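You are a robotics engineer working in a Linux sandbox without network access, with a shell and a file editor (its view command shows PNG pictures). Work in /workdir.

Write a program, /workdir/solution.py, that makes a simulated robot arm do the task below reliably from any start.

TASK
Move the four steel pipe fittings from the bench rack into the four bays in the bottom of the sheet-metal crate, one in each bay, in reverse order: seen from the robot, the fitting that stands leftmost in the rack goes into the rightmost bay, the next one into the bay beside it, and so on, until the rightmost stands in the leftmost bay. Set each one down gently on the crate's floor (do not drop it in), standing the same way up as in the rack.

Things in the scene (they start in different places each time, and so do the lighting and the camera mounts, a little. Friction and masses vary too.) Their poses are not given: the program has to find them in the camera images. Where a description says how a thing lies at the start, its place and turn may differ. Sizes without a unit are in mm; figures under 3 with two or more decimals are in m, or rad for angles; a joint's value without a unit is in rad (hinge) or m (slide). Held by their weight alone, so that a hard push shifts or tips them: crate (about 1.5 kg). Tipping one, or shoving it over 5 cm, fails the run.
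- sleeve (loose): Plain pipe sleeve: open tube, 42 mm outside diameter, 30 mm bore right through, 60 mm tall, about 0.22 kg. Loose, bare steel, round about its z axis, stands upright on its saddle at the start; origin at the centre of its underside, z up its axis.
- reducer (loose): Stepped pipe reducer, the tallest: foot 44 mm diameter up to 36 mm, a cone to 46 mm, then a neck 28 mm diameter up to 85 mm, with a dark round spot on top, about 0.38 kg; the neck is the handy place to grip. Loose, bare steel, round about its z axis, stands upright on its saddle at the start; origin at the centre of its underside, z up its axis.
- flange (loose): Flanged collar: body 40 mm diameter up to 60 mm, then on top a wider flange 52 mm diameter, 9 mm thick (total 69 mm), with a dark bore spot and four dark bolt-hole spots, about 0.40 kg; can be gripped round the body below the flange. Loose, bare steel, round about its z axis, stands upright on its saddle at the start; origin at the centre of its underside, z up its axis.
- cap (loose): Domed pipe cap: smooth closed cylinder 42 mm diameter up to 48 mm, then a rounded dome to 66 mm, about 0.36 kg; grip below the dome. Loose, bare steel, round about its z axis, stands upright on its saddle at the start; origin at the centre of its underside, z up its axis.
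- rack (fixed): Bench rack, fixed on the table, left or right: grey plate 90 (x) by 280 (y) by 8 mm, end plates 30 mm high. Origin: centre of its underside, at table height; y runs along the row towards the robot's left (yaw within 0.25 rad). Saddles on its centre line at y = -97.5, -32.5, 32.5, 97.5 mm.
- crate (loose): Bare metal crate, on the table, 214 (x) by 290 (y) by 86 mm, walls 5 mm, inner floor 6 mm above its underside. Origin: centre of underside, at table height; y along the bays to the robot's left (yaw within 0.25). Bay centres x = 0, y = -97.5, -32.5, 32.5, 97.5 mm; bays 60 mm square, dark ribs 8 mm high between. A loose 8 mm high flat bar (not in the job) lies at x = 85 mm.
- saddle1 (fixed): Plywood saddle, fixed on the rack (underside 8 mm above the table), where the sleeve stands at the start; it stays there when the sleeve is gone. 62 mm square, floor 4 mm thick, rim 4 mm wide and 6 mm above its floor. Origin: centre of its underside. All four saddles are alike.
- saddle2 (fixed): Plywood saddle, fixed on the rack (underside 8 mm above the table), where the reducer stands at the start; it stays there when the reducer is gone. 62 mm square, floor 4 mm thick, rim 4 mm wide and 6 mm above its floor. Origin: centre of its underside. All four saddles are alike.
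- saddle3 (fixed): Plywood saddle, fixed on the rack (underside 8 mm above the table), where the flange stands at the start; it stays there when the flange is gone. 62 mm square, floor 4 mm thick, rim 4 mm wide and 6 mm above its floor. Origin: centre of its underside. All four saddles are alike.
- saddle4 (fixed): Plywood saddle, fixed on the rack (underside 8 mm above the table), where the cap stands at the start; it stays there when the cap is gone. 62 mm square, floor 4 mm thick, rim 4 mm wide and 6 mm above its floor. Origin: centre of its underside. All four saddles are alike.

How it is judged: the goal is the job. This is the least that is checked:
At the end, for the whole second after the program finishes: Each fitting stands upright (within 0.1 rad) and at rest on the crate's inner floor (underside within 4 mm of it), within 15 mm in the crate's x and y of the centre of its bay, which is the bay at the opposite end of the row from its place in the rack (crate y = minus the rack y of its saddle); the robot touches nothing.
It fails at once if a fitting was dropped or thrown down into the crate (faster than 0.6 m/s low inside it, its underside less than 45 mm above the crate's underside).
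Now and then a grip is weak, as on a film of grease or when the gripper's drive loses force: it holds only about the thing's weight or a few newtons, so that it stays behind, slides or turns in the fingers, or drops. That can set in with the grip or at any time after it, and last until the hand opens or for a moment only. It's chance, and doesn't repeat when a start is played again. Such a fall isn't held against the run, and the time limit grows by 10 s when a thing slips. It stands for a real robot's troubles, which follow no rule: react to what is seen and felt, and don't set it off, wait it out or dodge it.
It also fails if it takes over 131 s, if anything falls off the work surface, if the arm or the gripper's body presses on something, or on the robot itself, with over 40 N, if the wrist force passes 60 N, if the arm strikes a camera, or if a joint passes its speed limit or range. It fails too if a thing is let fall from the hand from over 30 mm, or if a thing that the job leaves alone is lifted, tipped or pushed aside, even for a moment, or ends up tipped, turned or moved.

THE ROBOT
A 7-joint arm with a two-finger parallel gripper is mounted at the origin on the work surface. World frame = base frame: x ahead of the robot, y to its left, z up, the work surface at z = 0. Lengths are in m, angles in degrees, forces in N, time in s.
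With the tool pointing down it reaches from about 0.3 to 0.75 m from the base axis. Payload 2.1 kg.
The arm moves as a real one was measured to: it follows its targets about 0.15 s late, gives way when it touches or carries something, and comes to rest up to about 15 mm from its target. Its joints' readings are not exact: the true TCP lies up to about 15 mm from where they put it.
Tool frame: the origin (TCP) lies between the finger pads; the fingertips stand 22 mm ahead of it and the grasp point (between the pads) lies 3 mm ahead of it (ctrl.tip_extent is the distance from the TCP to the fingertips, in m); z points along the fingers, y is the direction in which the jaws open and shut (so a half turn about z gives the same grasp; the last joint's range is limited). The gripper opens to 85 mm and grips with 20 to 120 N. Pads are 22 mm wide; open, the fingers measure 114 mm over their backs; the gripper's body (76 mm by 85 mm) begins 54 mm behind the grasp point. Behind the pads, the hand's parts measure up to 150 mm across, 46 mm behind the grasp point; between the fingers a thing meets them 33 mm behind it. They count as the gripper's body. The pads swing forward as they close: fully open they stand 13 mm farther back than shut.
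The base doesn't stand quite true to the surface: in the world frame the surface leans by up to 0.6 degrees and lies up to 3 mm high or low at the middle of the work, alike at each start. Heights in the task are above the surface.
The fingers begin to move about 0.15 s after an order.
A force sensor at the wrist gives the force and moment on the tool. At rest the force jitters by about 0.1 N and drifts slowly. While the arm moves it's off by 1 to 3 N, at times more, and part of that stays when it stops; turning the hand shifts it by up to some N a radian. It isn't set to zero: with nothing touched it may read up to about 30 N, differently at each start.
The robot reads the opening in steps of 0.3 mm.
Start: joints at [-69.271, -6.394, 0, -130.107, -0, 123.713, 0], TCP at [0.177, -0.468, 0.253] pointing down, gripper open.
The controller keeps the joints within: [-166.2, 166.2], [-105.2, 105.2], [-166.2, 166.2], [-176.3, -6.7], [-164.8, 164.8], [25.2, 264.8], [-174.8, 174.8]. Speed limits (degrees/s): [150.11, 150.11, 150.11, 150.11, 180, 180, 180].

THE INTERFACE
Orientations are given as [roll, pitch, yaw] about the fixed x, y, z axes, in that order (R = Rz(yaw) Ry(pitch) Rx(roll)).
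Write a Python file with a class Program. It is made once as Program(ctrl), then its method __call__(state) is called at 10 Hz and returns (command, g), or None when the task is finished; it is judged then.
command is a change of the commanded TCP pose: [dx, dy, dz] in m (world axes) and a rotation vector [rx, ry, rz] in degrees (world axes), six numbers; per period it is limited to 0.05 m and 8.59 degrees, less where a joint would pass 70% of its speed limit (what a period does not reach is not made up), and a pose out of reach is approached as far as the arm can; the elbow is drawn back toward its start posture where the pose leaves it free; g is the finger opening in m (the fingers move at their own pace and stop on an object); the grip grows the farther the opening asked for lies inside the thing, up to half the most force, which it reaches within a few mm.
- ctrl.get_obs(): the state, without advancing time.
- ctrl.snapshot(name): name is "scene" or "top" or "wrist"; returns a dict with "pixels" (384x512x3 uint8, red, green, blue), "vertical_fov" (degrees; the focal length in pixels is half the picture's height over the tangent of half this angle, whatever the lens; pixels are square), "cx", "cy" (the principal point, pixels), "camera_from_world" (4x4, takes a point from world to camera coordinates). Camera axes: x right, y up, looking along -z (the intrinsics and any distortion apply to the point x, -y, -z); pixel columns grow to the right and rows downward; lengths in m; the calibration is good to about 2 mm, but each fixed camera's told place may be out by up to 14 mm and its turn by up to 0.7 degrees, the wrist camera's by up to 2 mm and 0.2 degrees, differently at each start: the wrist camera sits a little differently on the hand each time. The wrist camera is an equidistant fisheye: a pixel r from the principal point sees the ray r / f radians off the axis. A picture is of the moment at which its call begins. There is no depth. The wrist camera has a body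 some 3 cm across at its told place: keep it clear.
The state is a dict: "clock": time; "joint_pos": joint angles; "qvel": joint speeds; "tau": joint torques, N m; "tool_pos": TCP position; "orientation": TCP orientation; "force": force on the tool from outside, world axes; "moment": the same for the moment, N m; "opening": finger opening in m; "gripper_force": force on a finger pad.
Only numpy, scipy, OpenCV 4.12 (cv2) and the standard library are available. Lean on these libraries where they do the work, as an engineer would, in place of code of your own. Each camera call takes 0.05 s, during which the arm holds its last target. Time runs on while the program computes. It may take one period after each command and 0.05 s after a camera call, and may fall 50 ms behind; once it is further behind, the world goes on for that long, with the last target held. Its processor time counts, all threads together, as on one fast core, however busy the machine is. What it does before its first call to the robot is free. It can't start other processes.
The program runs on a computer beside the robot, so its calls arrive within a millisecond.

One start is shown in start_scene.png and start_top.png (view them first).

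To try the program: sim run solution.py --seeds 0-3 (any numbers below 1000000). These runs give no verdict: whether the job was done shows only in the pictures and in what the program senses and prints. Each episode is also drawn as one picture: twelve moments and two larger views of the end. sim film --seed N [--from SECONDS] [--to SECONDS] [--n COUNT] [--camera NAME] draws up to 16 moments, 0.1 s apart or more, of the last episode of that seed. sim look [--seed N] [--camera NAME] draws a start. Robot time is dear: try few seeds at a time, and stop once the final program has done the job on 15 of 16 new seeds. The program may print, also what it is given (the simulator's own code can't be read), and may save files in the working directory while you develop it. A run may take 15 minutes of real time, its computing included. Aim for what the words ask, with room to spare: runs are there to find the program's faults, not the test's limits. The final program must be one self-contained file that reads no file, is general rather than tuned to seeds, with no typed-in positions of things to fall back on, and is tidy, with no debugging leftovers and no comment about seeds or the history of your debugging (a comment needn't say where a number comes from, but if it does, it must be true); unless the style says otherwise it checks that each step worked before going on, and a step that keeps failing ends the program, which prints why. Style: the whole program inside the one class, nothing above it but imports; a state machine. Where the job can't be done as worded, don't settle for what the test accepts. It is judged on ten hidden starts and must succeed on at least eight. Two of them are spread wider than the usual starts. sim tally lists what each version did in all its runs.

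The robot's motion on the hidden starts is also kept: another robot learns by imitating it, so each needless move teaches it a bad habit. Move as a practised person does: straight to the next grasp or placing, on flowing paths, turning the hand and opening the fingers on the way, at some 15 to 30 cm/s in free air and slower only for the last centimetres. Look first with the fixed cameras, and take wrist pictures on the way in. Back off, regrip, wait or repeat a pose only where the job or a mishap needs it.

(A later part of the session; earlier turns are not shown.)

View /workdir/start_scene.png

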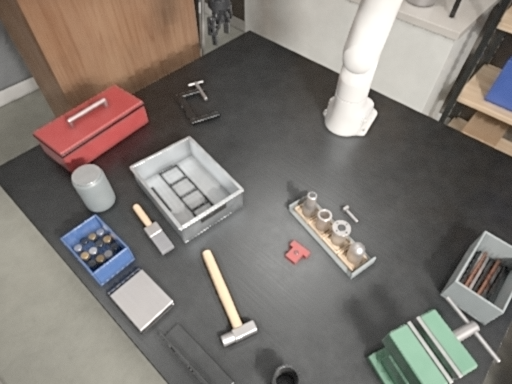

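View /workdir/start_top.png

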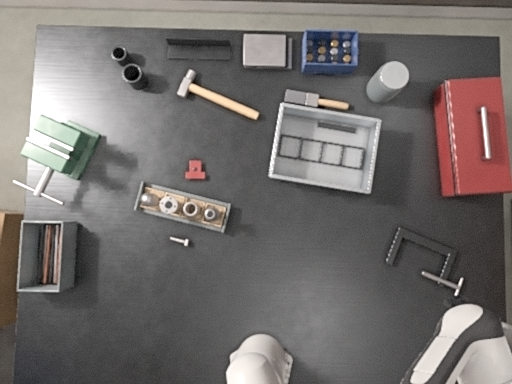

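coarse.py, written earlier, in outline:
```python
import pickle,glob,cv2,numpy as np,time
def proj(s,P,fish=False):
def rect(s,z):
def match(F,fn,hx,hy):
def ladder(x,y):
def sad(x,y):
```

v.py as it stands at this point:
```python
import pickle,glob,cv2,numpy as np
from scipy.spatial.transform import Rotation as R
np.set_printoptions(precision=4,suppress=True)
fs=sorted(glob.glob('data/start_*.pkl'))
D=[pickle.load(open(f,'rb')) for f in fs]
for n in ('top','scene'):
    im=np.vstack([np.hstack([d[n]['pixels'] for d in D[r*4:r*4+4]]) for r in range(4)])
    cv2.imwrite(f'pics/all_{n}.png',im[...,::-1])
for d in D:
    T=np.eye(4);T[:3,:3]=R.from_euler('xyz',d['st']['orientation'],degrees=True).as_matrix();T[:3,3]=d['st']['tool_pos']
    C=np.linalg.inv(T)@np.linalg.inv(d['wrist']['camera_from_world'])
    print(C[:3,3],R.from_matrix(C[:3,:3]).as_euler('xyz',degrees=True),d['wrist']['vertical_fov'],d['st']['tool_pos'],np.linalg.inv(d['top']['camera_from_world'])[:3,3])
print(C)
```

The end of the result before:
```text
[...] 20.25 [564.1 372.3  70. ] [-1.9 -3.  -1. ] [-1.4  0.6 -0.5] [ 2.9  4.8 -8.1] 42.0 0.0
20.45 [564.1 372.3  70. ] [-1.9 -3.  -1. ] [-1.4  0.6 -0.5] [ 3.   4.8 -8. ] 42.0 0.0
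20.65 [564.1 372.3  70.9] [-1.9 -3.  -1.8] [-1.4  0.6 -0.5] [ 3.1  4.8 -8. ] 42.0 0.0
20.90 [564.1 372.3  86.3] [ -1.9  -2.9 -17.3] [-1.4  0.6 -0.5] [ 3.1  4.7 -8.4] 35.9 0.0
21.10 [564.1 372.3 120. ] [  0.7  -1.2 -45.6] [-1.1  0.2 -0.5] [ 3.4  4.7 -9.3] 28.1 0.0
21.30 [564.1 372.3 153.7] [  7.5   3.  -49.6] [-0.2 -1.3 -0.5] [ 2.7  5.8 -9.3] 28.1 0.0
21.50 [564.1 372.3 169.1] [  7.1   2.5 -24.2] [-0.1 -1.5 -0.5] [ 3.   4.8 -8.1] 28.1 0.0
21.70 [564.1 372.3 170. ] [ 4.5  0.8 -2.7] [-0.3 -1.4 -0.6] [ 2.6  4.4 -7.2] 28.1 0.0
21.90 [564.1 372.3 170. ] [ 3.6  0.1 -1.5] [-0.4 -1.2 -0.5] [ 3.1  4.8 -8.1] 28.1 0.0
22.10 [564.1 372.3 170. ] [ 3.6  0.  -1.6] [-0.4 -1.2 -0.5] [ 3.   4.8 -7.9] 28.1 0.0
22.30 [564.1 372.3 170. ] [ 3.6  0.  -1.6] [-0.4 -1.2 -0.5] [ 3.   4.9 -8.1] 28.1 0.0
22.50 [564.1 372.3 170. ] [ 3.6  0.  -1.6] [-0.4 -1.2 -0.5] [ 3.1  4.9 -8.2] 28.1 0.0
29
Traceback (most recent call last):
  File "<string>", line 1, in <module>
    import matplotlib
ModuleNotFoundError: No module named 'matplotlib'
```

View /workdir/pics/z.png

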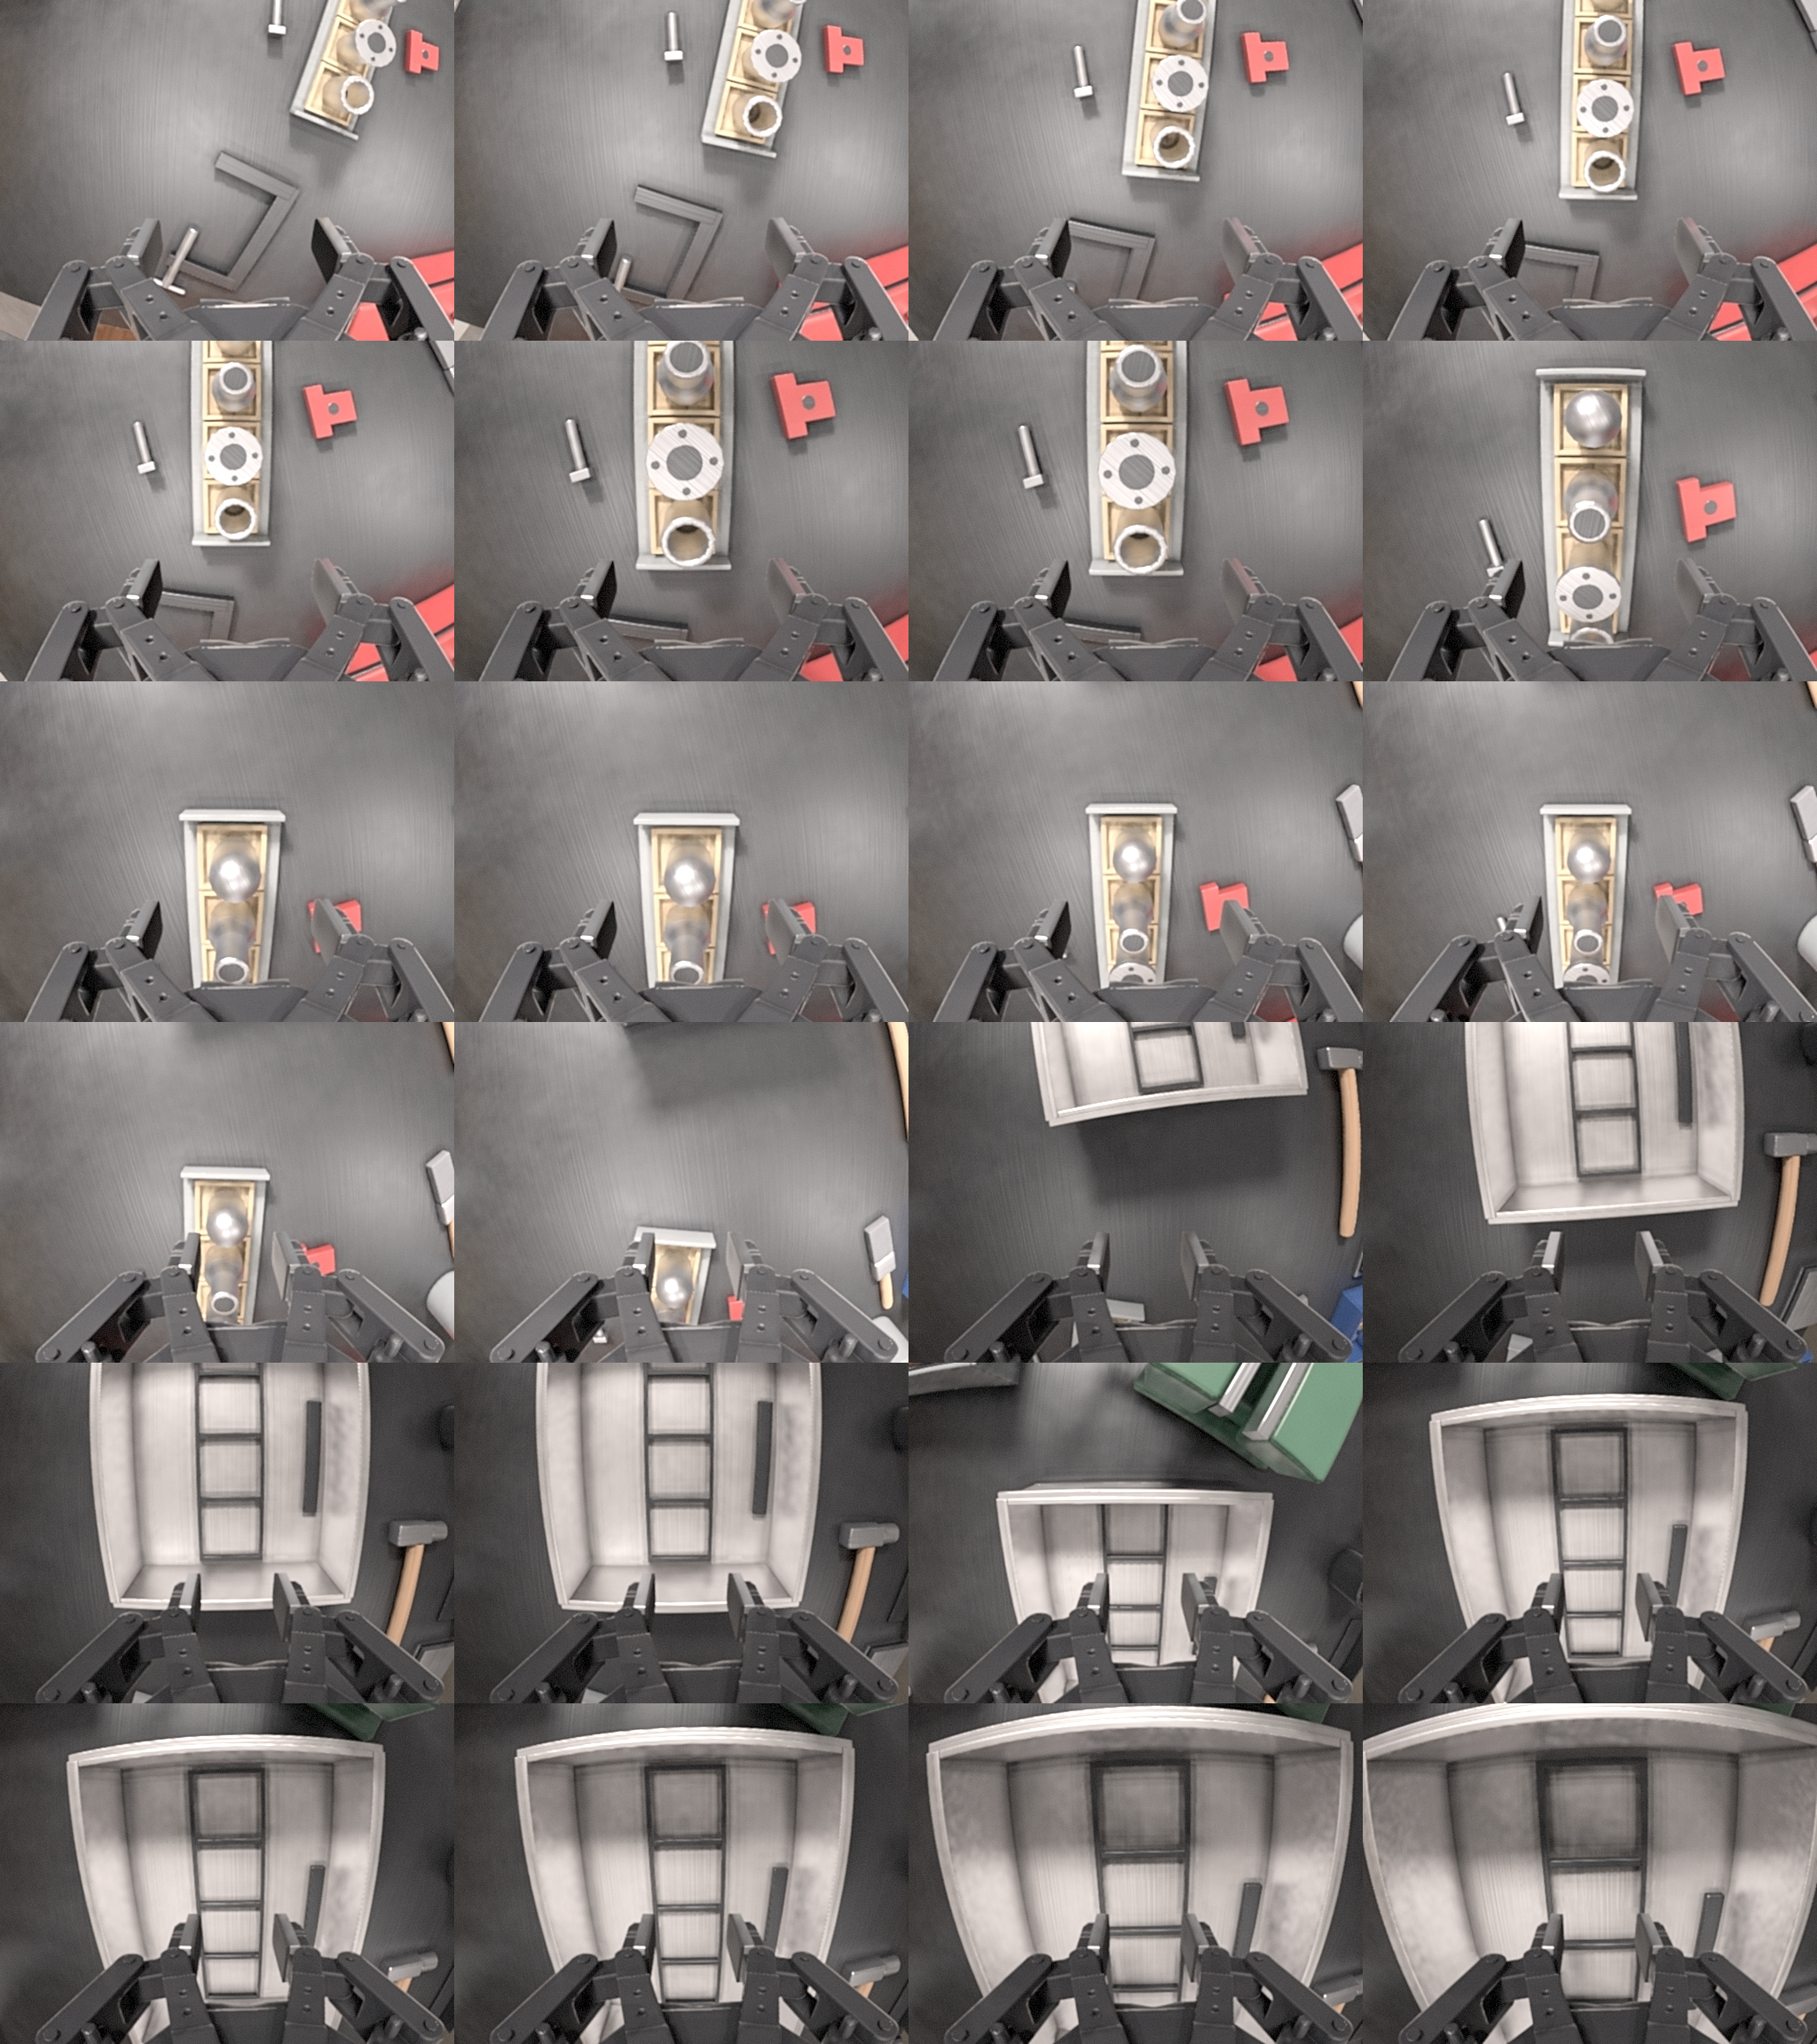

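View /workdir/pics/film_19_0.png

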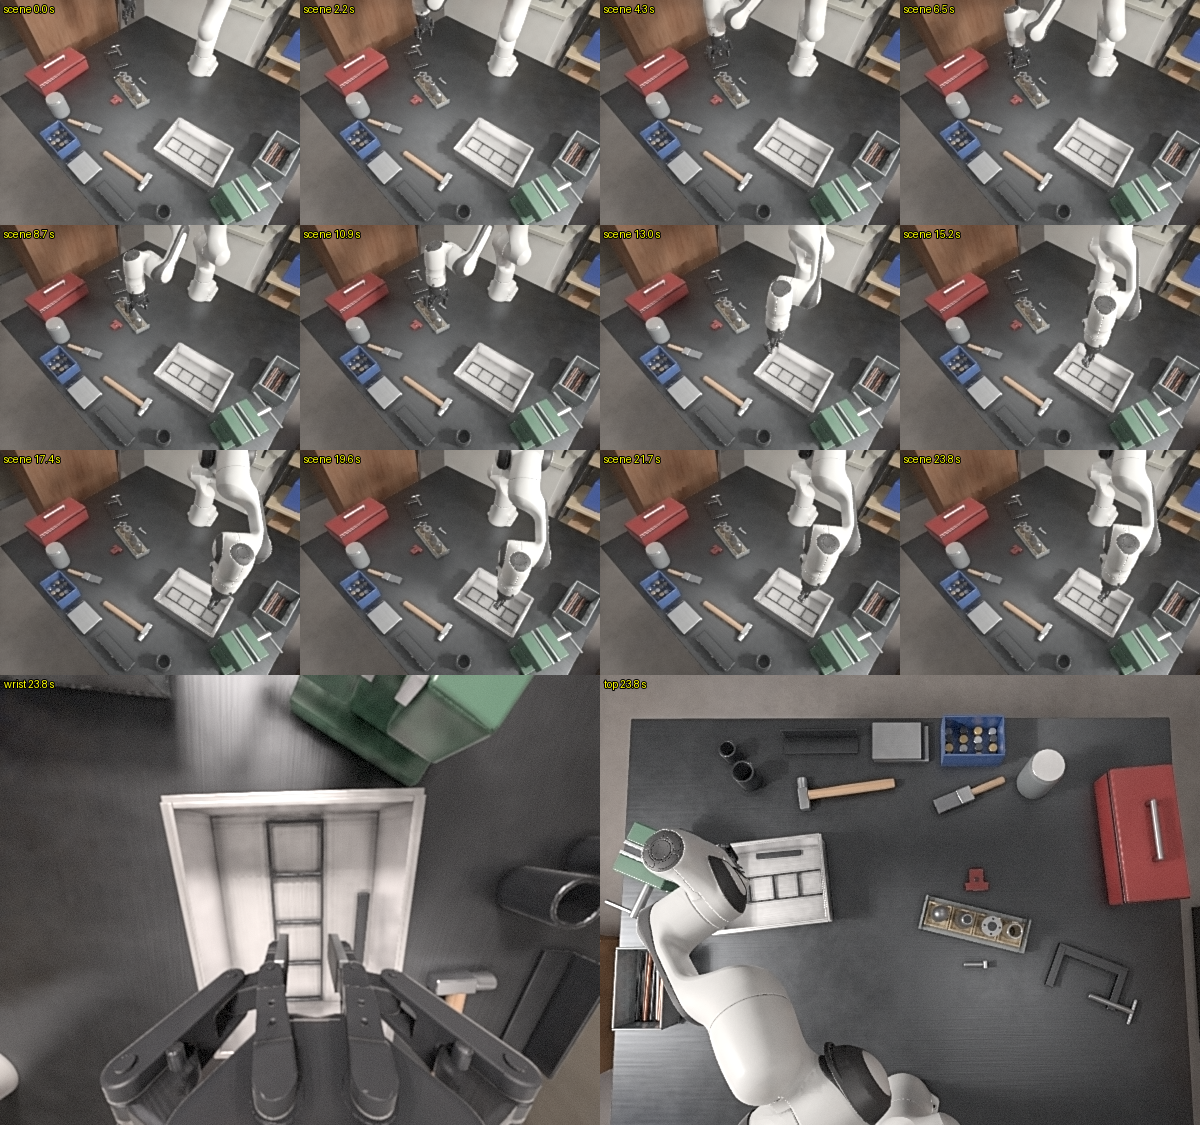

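```bash
cd /workdir; cat > v2.py <<'E'
import pickle,glob,cv2,numpy as np
o=[]
for f in ['data/p1_5977.pkl','data/p1_6342.pkl']:
    log,pics,found=pickle.load(open(f,'rb'))
    ims=[p[2]['pixels'] for p in pics[2:]]
    o.append(np.hstack([cv2.resize(ims[i][:,100:412],None,fx=2,fy=2,interpolation=cv2.INTER_CUBIC) for i in (9,11,23)]))
cv2.imwrite('pics/z.png',np.vstack(o)[...,::-1])
E
python3 v2.py
```

View /workdir/pics/z.png

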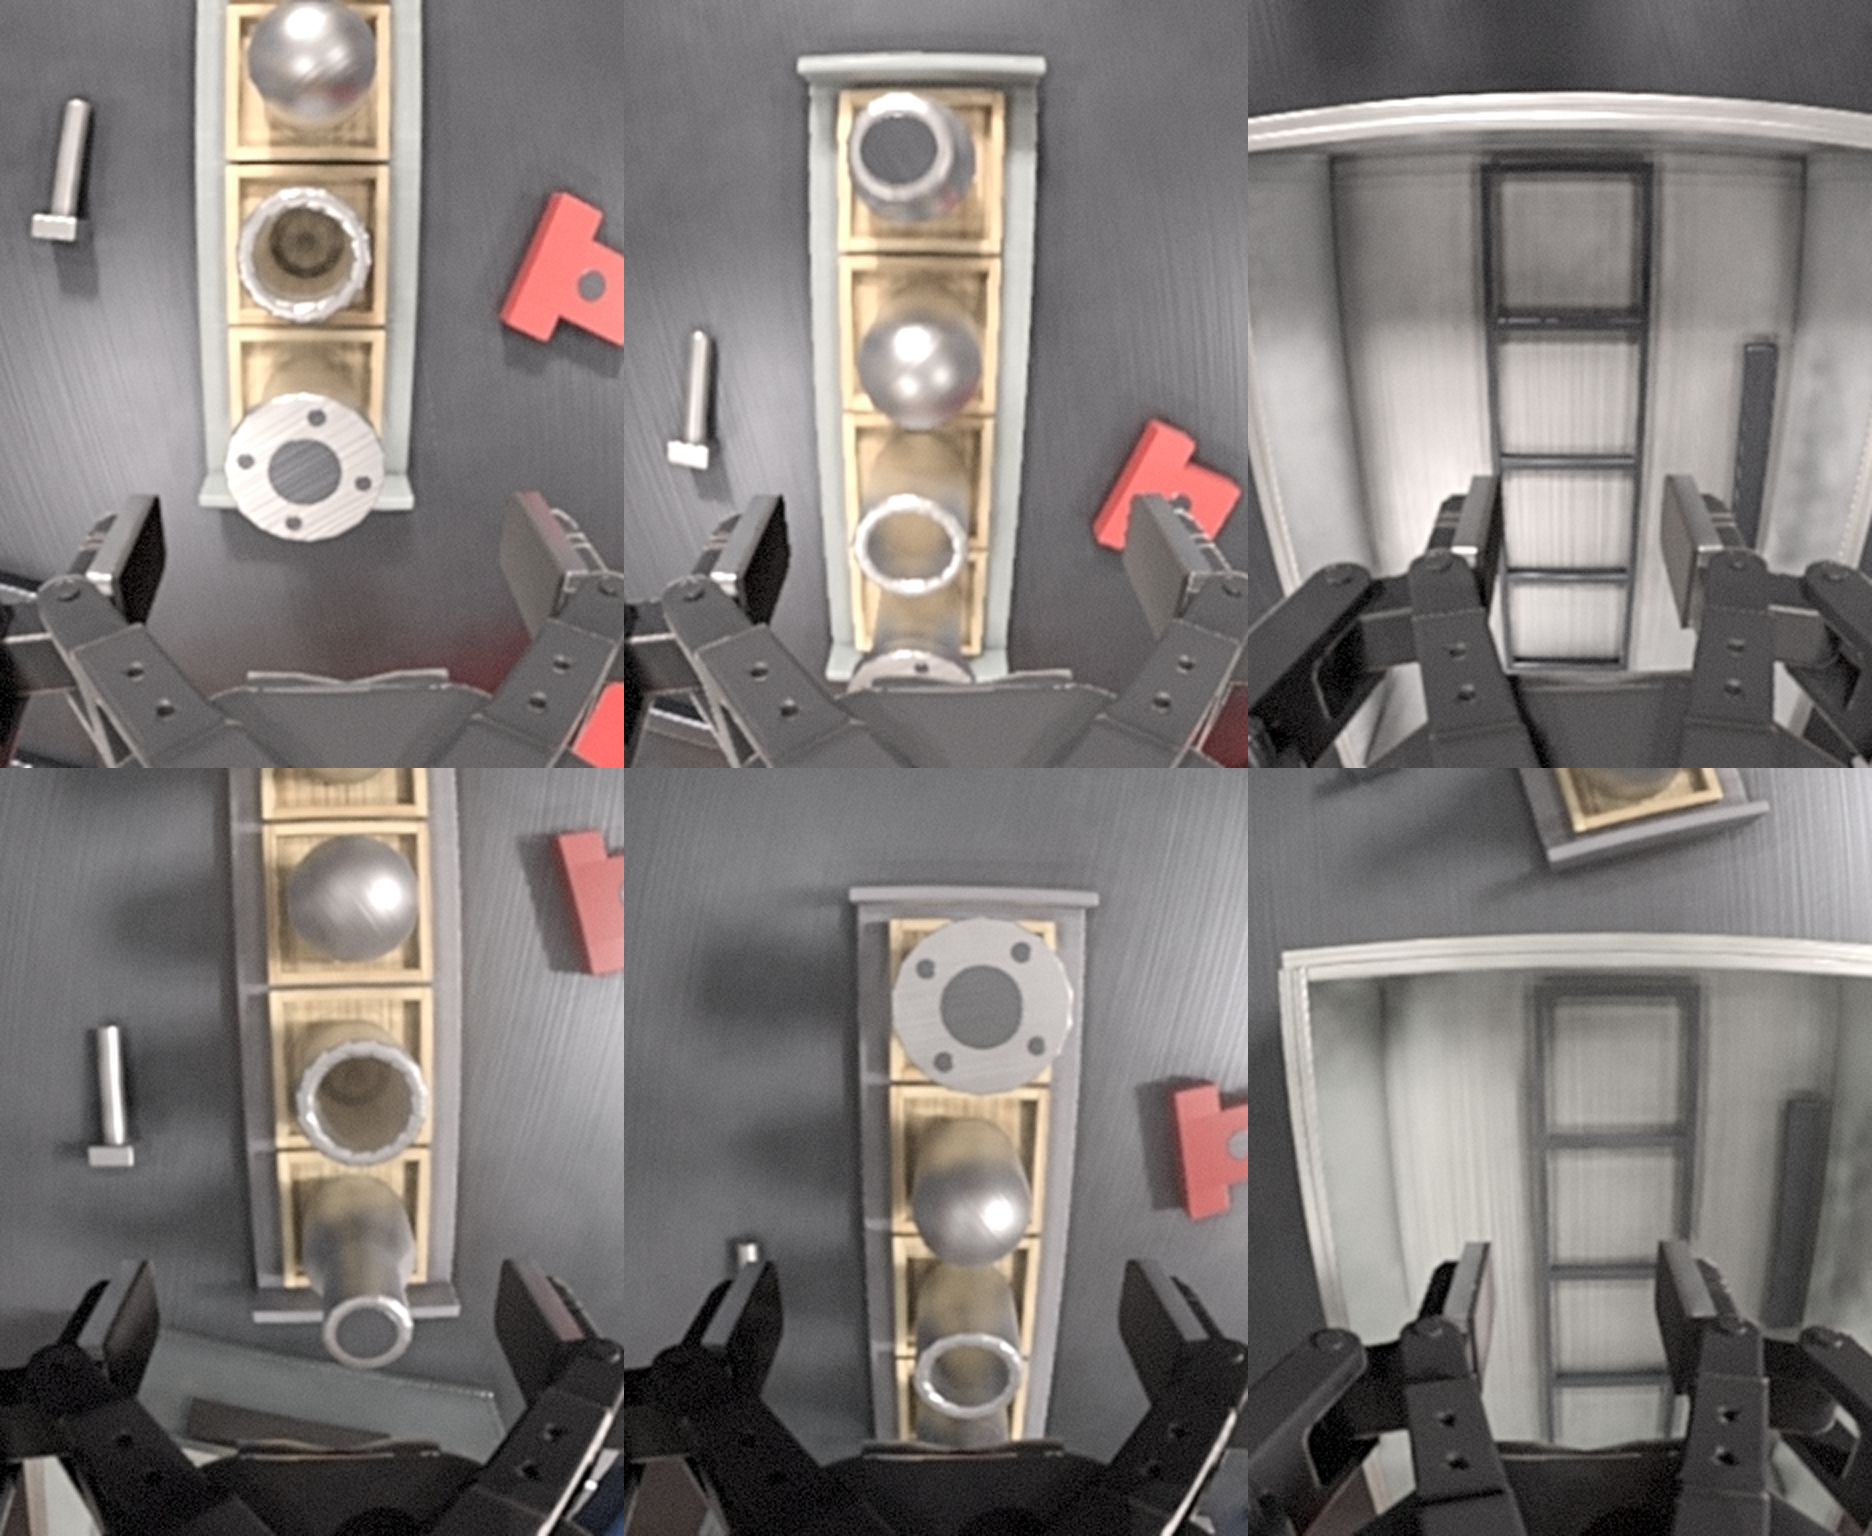

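```bash
cd /workdir; cat > rv.py <<'E'
import pickle,glob,cv2,numpy as np
from coarse import proj
def rectv(s,o,z,hx,hy,S=.0004):
    X,Y=np.meshgrid(np.arange(-hx,hx,S),np.arange(hy,-hy,-S));c,n=np.cos(o[3]),np.sin(o[3])
    uv=proj(s,np.stack([o[1]+c*X-n*Y,o[2]+n*X+c*Y,0*X+z],-1),True).astype(np.float32)
    im=cv2.remap(s['pixels'],uv,None,cv2.INTER_CUBIC)
    im[::25,::25]=(255,0,0)
    return im
log,pics,(c,r)=pickle.load(open('data/p1_5977.pkl','rb'))
o=[rectv(pics[2+i][2],r,z,.07,.18) for i,z in((11,.018),(11,.03),(11,.097))]+[rectv(pics[2+i][2],c,z,.14,.18) for i,z in((23,.086),)]+[rectv(pics[2+i][2],c,z,.06,.18) for i,z in((23,.01),)]
cv2.imwrite('pics/z.png',np.hstack(o)[...,::-1])
E
python3 rv.py
```

View /workdir/pics/z.png

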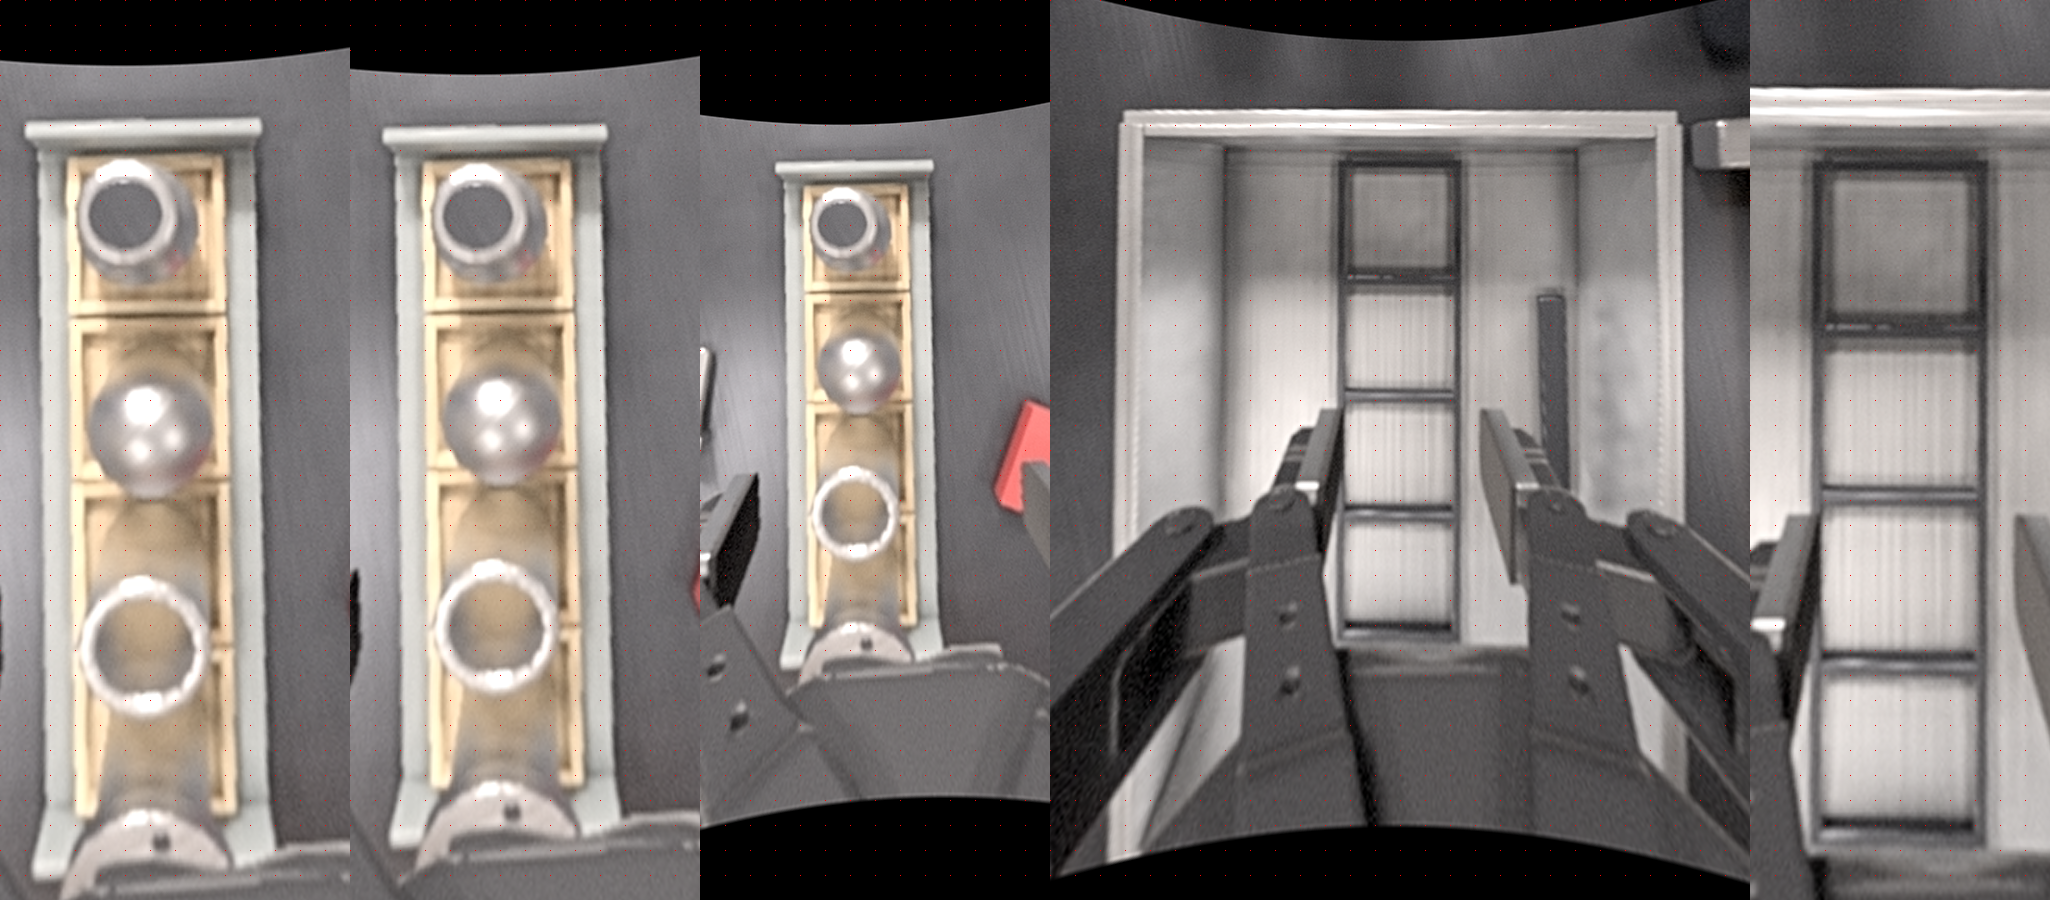

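```bash
cd /workdir; cat > per.py <<'E'
import itertools
from types import SimpleNamespace as Record
import cv2
import numpy as np
from scipy.optimize import linear_sum_assignment
from scipy.spatial.transform import Rotation

class P:
    UP = np.array([0.0, 0.0, 1.0])
    ROW = (0.0975, 0.0325, -0.0325, -0.0975)
    KINDS = {
        "sleeve": Record(profile=((21, 0), (21, 60)), spot=15),
        "reducer": Record(profile=((22, 0), (22, 36), (14, 46), (14, 85)), spot=10),
        "flange": Record(profile=((20, 0), (20, 60), (26, 60), (26, 69)), spot=12),
        "cap": Record(profile=((21, 0), (21, 48), (19.4, 54.9), (14.8, 60.7), (8, 64.6), (1, 66)), spot=0),
    }
    def view(self, name, shot, obs):
        rgb = shot["pixels"].astype(np.float32)
        grey = cv2.cvtColor(rgb, cv2.COLOR_RGB2GRAY) + 25
        T = np.asarray(shot["camera_from_world"])
        return Record(rgb=rgb, image=np.dstack([np.log(grey), (rgb[..., 0] - rgb[..., 2]) / grey]), wrist=name == "wrist",
            R=T[:3, :3] * [[1], [-1], [-1]], eye=-T[:3, :3].T @ T[:3, 3], centre=np.array([shot["cx"], shot["cy"]]),
            focal=rgb.shape[0] / 2 / np.tan(np.radians(shot["vertical_fov"]) / 2),
            tcp=np.array(obs["tool_pos"]), hand=Rotation.from_euler("xyz", obs["orientation"], degrees=True).as_matrix(), opening=obs["opening"])
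    @staticmethod
    def project(view, points):
        q = ((points - view.eye).reshape(-1,3) @ view.R.T).astype(np.float32).reshape(points.shape)
        r = np.hypot(q[..., 0], q[..., 1]) + 1e-9
        scale = np.arctan2(r, q[..., 2]) / r if view.wrist else 1 / q[..., 2]
        return q[..., :2] * (np.float32(view.focal) * scale)[..., None] + view.centre.astype(np.float32)
    @staticmethod
    def turn(yaw):
        return Rotation.from_rotvec([0, 0, yaw]).as_matrix()
    def place(self, frame, local):
        return frame.pos + np.asarray(local) @ self.turn(frame.yaw).T

    def edges(self, points, across, light=0.0, warm=0.0, any_=0.0, gap=0.0):
        n = len(points)
        return np.hstack([points, np.broadcast_to(across, (n, 3)), np.tile([light, warm, any_, gap], (n, 1))])
    def line(self, a, b, across, **kind):
        n = max(2, int(np.linalg.norm(np.subtract(b, a)) / 0.008))
        return self.edges(np.linspace(a, b, n), across, **kind)
    def framed(self, frame, parts):
        model = np.vstack(parts)
        model[:, :3] = self.place(frame, model[:, :3])
        model[:, 3:6] = model[:, 3:6] @ self.turn(frame.yaw).T
        return model
    def rack_model(self, view, rack):
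        eye = (view.eye - rack.pos) @ self.turn(rack.yaw)
        parts = []
        for s in (-1, 1):
            z = 0.008 if s * eye[0] > 0.031 else 0.018
            parts.append(self.line((s * 0.031, -0.127, z), (s * 0.031, 0.127, z), (s, 0, 0), warm=1.5))
            z = 0.008 if s * eye[1] > 0.1285 else 0.018
            if s * eye[1] < 0.1285 + 0.5 * eye[2]:
                parts += 2*[self.line((-0.029, s * 0.1285, z), (0.029, s * 0.1285, z), (0, s, 0), warm=1.5)]
            for y in (-0.065, 0, 0.065):
                parts.append(self.line((-0.029, y, 0.018), (0.029, y, 0.018), (0, s, 0), light=-1, gap=0.003))
            z = 0.0 if s * eye[1] > 0.140 else 0.030
            parts.append(self.line((-0.043, s * 0.140, z), (0.043, s * 0.140, z), (0, s, 0), any_=0.5))
        return self.framed(rack, parts)
    def crate_model(self, view, crate):
        parts = []
        for s in (-1, 1):
            for x in (-0.0325, 0.0325):
                parts.append(self.line((x, -0.128, 0.010), (x, 0.128, 0.010), (s, 0, 0), light=-1, gap=0.007))
            for y in np.arange(-2, 3) * 0.065:
                parts += 2*[self.line((-0.027, y, 0.010), (0.027, y, 0.010), (0, s, 0), light=-1, gap=0.007)]
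        model = self.framed(crate, parts)
        ray = view.eye - model[:, :3]
        at_rim = (model[:, :3] + ray * (0.076 / ray[:, 2:]) - crate.pos) @ self.turn(crate.yaw)
        return model[(np.abs(at_rim[:, :2]) < (0.098, 0.136)).all(1)]

    def silhouette(self, view, kind, base, axis):
        """Mask of a fitting on a 0.5 mm grid that faces the camera through the fitting's middle."""
        profile = np.array(self.KINDS[kind].profile) / 1000
        middle = base + axis * profile[-1, 1] / 2
        sight = middle - view.eye
        distance = np.linalg.norm(sight)
        facing = Rotation.align_vectors([sight], [self.UP])[0].as_matrix()
        a = np.linspace(0, 2 * np.pi, 32, endpoint=False)
        circle = Rotation.align_vectors([axis], [self.UP])[0].apply(np.c_[np.cos(a), np.sin(a), 0 * a])
        rings = (base - view.eye + circle * profile[:, :1, None] + axis * profile[:, 1:, None]) @ facing
        rings = np.round((rings[..., :2] / rings[..., 2:] * distance / 0.0005 + 128) * 16).astype(np.int32)
        mask = np.zeros((256, 256), np.uint8)
        for pair in zip(rings, rings[1:]):
            cv2.fillConvexPoly(mask, cv2.convexHull(np.vstack(pair)), 1, shift=4)
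        return mask, middle, facing, circle
    def fitting_model(self, view, kind, base, axis):
        mask, middle, facing, circle = self.silhouette(view, kind, base, axis)
        contour = cv2.findContours(mask, cv2.RETR_EXTERNAL, cv2.CHAIN_APPROX_NONE)[0][0][:, 0] - 128.0
        along = (np.roll(contour, -4, 0) - np.roll(contour, 4, 0))[::6]
        across = along[:, ::-1] * (-1, 1) / np.linalg.norm(along, axis=1, keepdims=True)
        parts = [self.edges(middle + contour[::6] * 0.0005 @ facing[:, :2].T, across @ facing[:, :2].T, any_=1)]
        shape = self.KINDS[kind]
        radius, height = np.array(shape.profile[-1]) / 1000
        top = base + axis * height
        if shape.spot and axis @ (view.eye - top) > 0.3 * np.linalg.norm(view.eye - top):
            parts.append(self.edges(top + circle * shape.spot / 1000, circle, light=-1))
            parts.append(self.edges(top + circle * radius, circle, any_=1))
        return np.vstack(parts)

    def visible(self, view, model, others=()):
        points = model[:, :3]
        uv = self.project(view, points)
        seen = ((uv > 6) & (uv < np.array(view.image.shape[1::-1]) - 6)).all(1)
        if view.wrist:
            eye, local = (view.eye - view.tcp) @ view.hand, (points - view.tcp) @ view.hand
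            for x in (-0.014, 0.012):
                t = (x - eye[0]) / np.maximum(local[:, 0] - eye[0], 1e-6)
                _, y, z = (eye + (local - eye) * t[:, None]).T
                seen &= ~((t < 1) & ((z < -0.028) | ((z < 0.024) & (np.abs(y) > view.opening / 2 - 0.002))))
        for kind, base, axis in others:
            mask, middle, facing, _ = self.silhouette(view, kind, base, axis)
            rays = (points - view.eye) @ facing
            distance = np.linalg.norm(middle - view.eye)
            cell = np.clip(rays[:, :2] / rays[:, 2:] * distance / 0.0005 + 128, 0, 255).astype(int)
            seen &= ~((cv2.dilate(mask, np.ones((7, 7)))[cell[:, 1], cell[:, 0]] > 0) & (rays[:, 2] > distance - 0.02))
        return model[seen]

    def scores(self, view, model, moves, blur):
        points, across, (light, warm, any_, gap) = model[:, :3], model[:, 3:6], model[:, 6:].T
        step = (blur + 0.5) * np.linalg.norm(points - view.eye, axis=1) / view.focal
        inner = points - across * np.where(gap > 0, 0, step)[:, None]
        outer = points + across * np.maximum(gap, step)[:, None]
        pairs = np.vstack([inner, outer])
        swing = np.cross(self.UP, pairs - points.mean(0))
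        uv = self.project(view, pairs + moves[:, None, :3] + moves[:, None, 3:] * swing)
        if blur not in view.__dict__.setdefault('blurred', {}):
            view.blurred[blur] = cv2.GaussianBlur(view.image, (0, 0), blur)
        values = cv2.remap(view.blurred[blur], uv, None, cv2.INTER_LINEAR, borderMode=cv2.BORDER_REPLICATE)
        d = values[:, :len(model)] - values[:, len(model):]
        contrast = light * d[..., 0] + warm * d[..., 1] + any_ * np.hypot(d[..., 0], 1.5 * d[..., 1])
        return (contrast / (np.abs(contrast) + 0.25)).mean(1)
    def align(self, view, model, reach, depth=0.0, yaw=0.0):
        pivot = model[:, :3].mean(0)
        sight = pivot - view.eye
        pixel = np.linalg.norm(sight) / view.focal
        blur = 2.0 if view.wrist and reach > 0.01 else 0.8
        span = np.linspace(-reach, reach, 2 * int(np.ceil(reach / (pixel * blur * 1.5))) + 1)
        moves = np.array(list(itertools.product(span, span, [0], [0])))
        best = moves[self.scores(view, model, moves, blur).argmax()]
        axes = np.array([[pixel, 0, 0, 0], [0, pixel, 0, 0], [*(sight / sight[2] * depth), 0], [0, 0, 0, yaw]])
        axes = axes[axes.any(1)]
        stencil = np.array(list(itertools.product((0, -1, 1), repeat=len(axes)))) @ axes
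        for size, b in ((2, blur), (1, blur), (1, 0.8), (0.5, 0.8), (0.25, 0.8)):
            for _ in range(3):
                values = self.scores(view, model, best + size * stencil, b)
                best = best + size * stencil[values.argmax()]
                if values.argmax() == 0:
                    break
        return best, pivot, values.max()
    def refit(self, view, frame, build, reach, others=(), depth=0.002):
        model = self.visible(view, build(view, frame), others)
        if len(model) < 30: return None
        move, pivot, score = self.align(view, model, reach, depth, 0.008)
        return Record(pos=pivot + move[:3] + self.turn(move[3]) @ (frame.pos - pivot), yaw=frame.yaw + move[3], score=score, n=len(model), model=model, move=move)
E
cat > t1.py <<'E'
import pickle,glob,time
from per import *
from coarse import find
np.set_printoptions(precision=2,suppress=True,linewidth=200)
p=P();K=list(p.KINDS)
for f in sorted(glob.glob('data/start_*.pkl')):
    d=pickle.load(open(f,'rb'));c,r=find(d['top'])[:2]
    rack=Record(pos=np.array([r[1],r[2],0]),yaw=r[3]);out=[]
    t=time.time()
    for n,reach in(('top',.008),('scene',.04)):
        v=p.view(n,d[n],d['st']);R=p.refit(v,rack,p.rack_model,reach,depth=0)
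        S=np.array([[p.align(v,p.fitting_model(v,k,p.place(R,(0,y,.012)),p.UP),.002)[2] for k in K] for y in p.ROW])
        tot=sorted([(S[range(4),q].sum(),q) for q in itertools.permutations(range(4))])[::-1]
        out.append(f"{n} {(R.pos-rack.pos)*1e3} {R.yaw-rack.yaw:.3f} {R.score:.2f} {''.join(K[i][0] for i in tot[0][1])} {tot[0][0]-tot[1][0]:.2f}")
    print(f[-7:-4],*out,round(time.time()-t,2),sep=' | ')
E
python3 t1.py
```

```text
000 | top [-2.67 -2.67  0.  ] 0.008 0.22 fcrs 0.00 | scene [ 22.61 -14.78   0.  ] 0.002 0.19 fcsr 0.14 | 0.36
001 | top [0.77 4.56 0.  ] -0.010 0.24 crfs 0.09 | scene [-20.75  -3.92   0.  ] 0.028 0.15 crfs 0.03 | 0.33
002 | top [0.   5.33 0.  ] -0.012 0.25 rcsf 0.05 | scene [-10.91  23.17   0.  ] 0.020 0.17 rcsf 0.02 | 0.31
003 | top [ 0.   -6.41  0.  ] 0.044 0.25 frcs 0.08 | scene [4.09 4.09 0.  ] -0.006 0.23 frcs 0.14 | 0.34
004 | top [-1.11 -6.11  0.  ] 0.020 0.25 rscf 0.03 | scene [ -1.51 -14.09   0.  ] 0.070 0.21 srcf 0.07 | 0.32
005 | top [-1.1   1.89  0.  ] -0.014 0.26 rcfs 0.02 | scene [-0.1  -5.44  0.  ] 0.008 0.18 srfc 0.07 | 0.3
006 | top [-0.79  6.13  0.  ] 0.002 0.24 cfrs 0.07 | scene [11.97  0.84  0.  ] 0.002 0.17 cfrs 0.07 | 0.32
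007 | top [-2.67 -8.    0.  ] 0.004 0.23 fscr 0.05 | scene [-10.75   3.33   0.  ] -0.006 0.23 fscr 0.01 | 0.32
008 | top [1.58 6.12 0.  ] -0.026 0.24 fcrs 0.05 | scene [17.03 10.25  0.  ] -0.012 0.17 fcrs 0.10 | 0.3
009 | top [ 0.   -2.67  0.  ] -0.004 0.23 rcfs 0.05 | scene [-12.98   0.     0.  ] 0.018 0.22 rcfs 0.17 | 0.25
010 | top [1.07 6.13 0.  ] 0.004 0.26 cfrs 0.02 | scene [11.72 -1.7   0.  ] 0.022 0.17 rfsc 0.05 | 0.25
011 | top [0.81 8.   0.  ] -0.016 0.23 fsrc 0.04 | scene [ 5.74 16.92  0.  ] 0.006 0.14 fsrc 0.10 | 0.26
012 | top [-2.67 -6.12  0.  ] 0.018 0.24 cfrs 0.01 | scene [  4.99 -13.79   0.  ] 0.028 0.22 cfrs 0.13 | 0.27
013 | top [ 0.   -6.13  0.  ] 0.012 0.23 cfrs 0.08 | scene [-13.77 -11.68   0.  ] 0.016 0.23 cfrs 0.15 | 0.28
014 | top [ 1.12 -2.67  0.  ] 0.020 0.23 crfs 0.02 | scene [10.12 -1.59  0.  ] 0.026 0.21 crfs 0.14 | 0.28
015 | top [-0.78  1.88  0.  ] 0.022 0.22 rcsf 0.03 | scene [-2.43  4.54  0.  ] 0.032 0.20 rcsf 0.07 | 0.33
```

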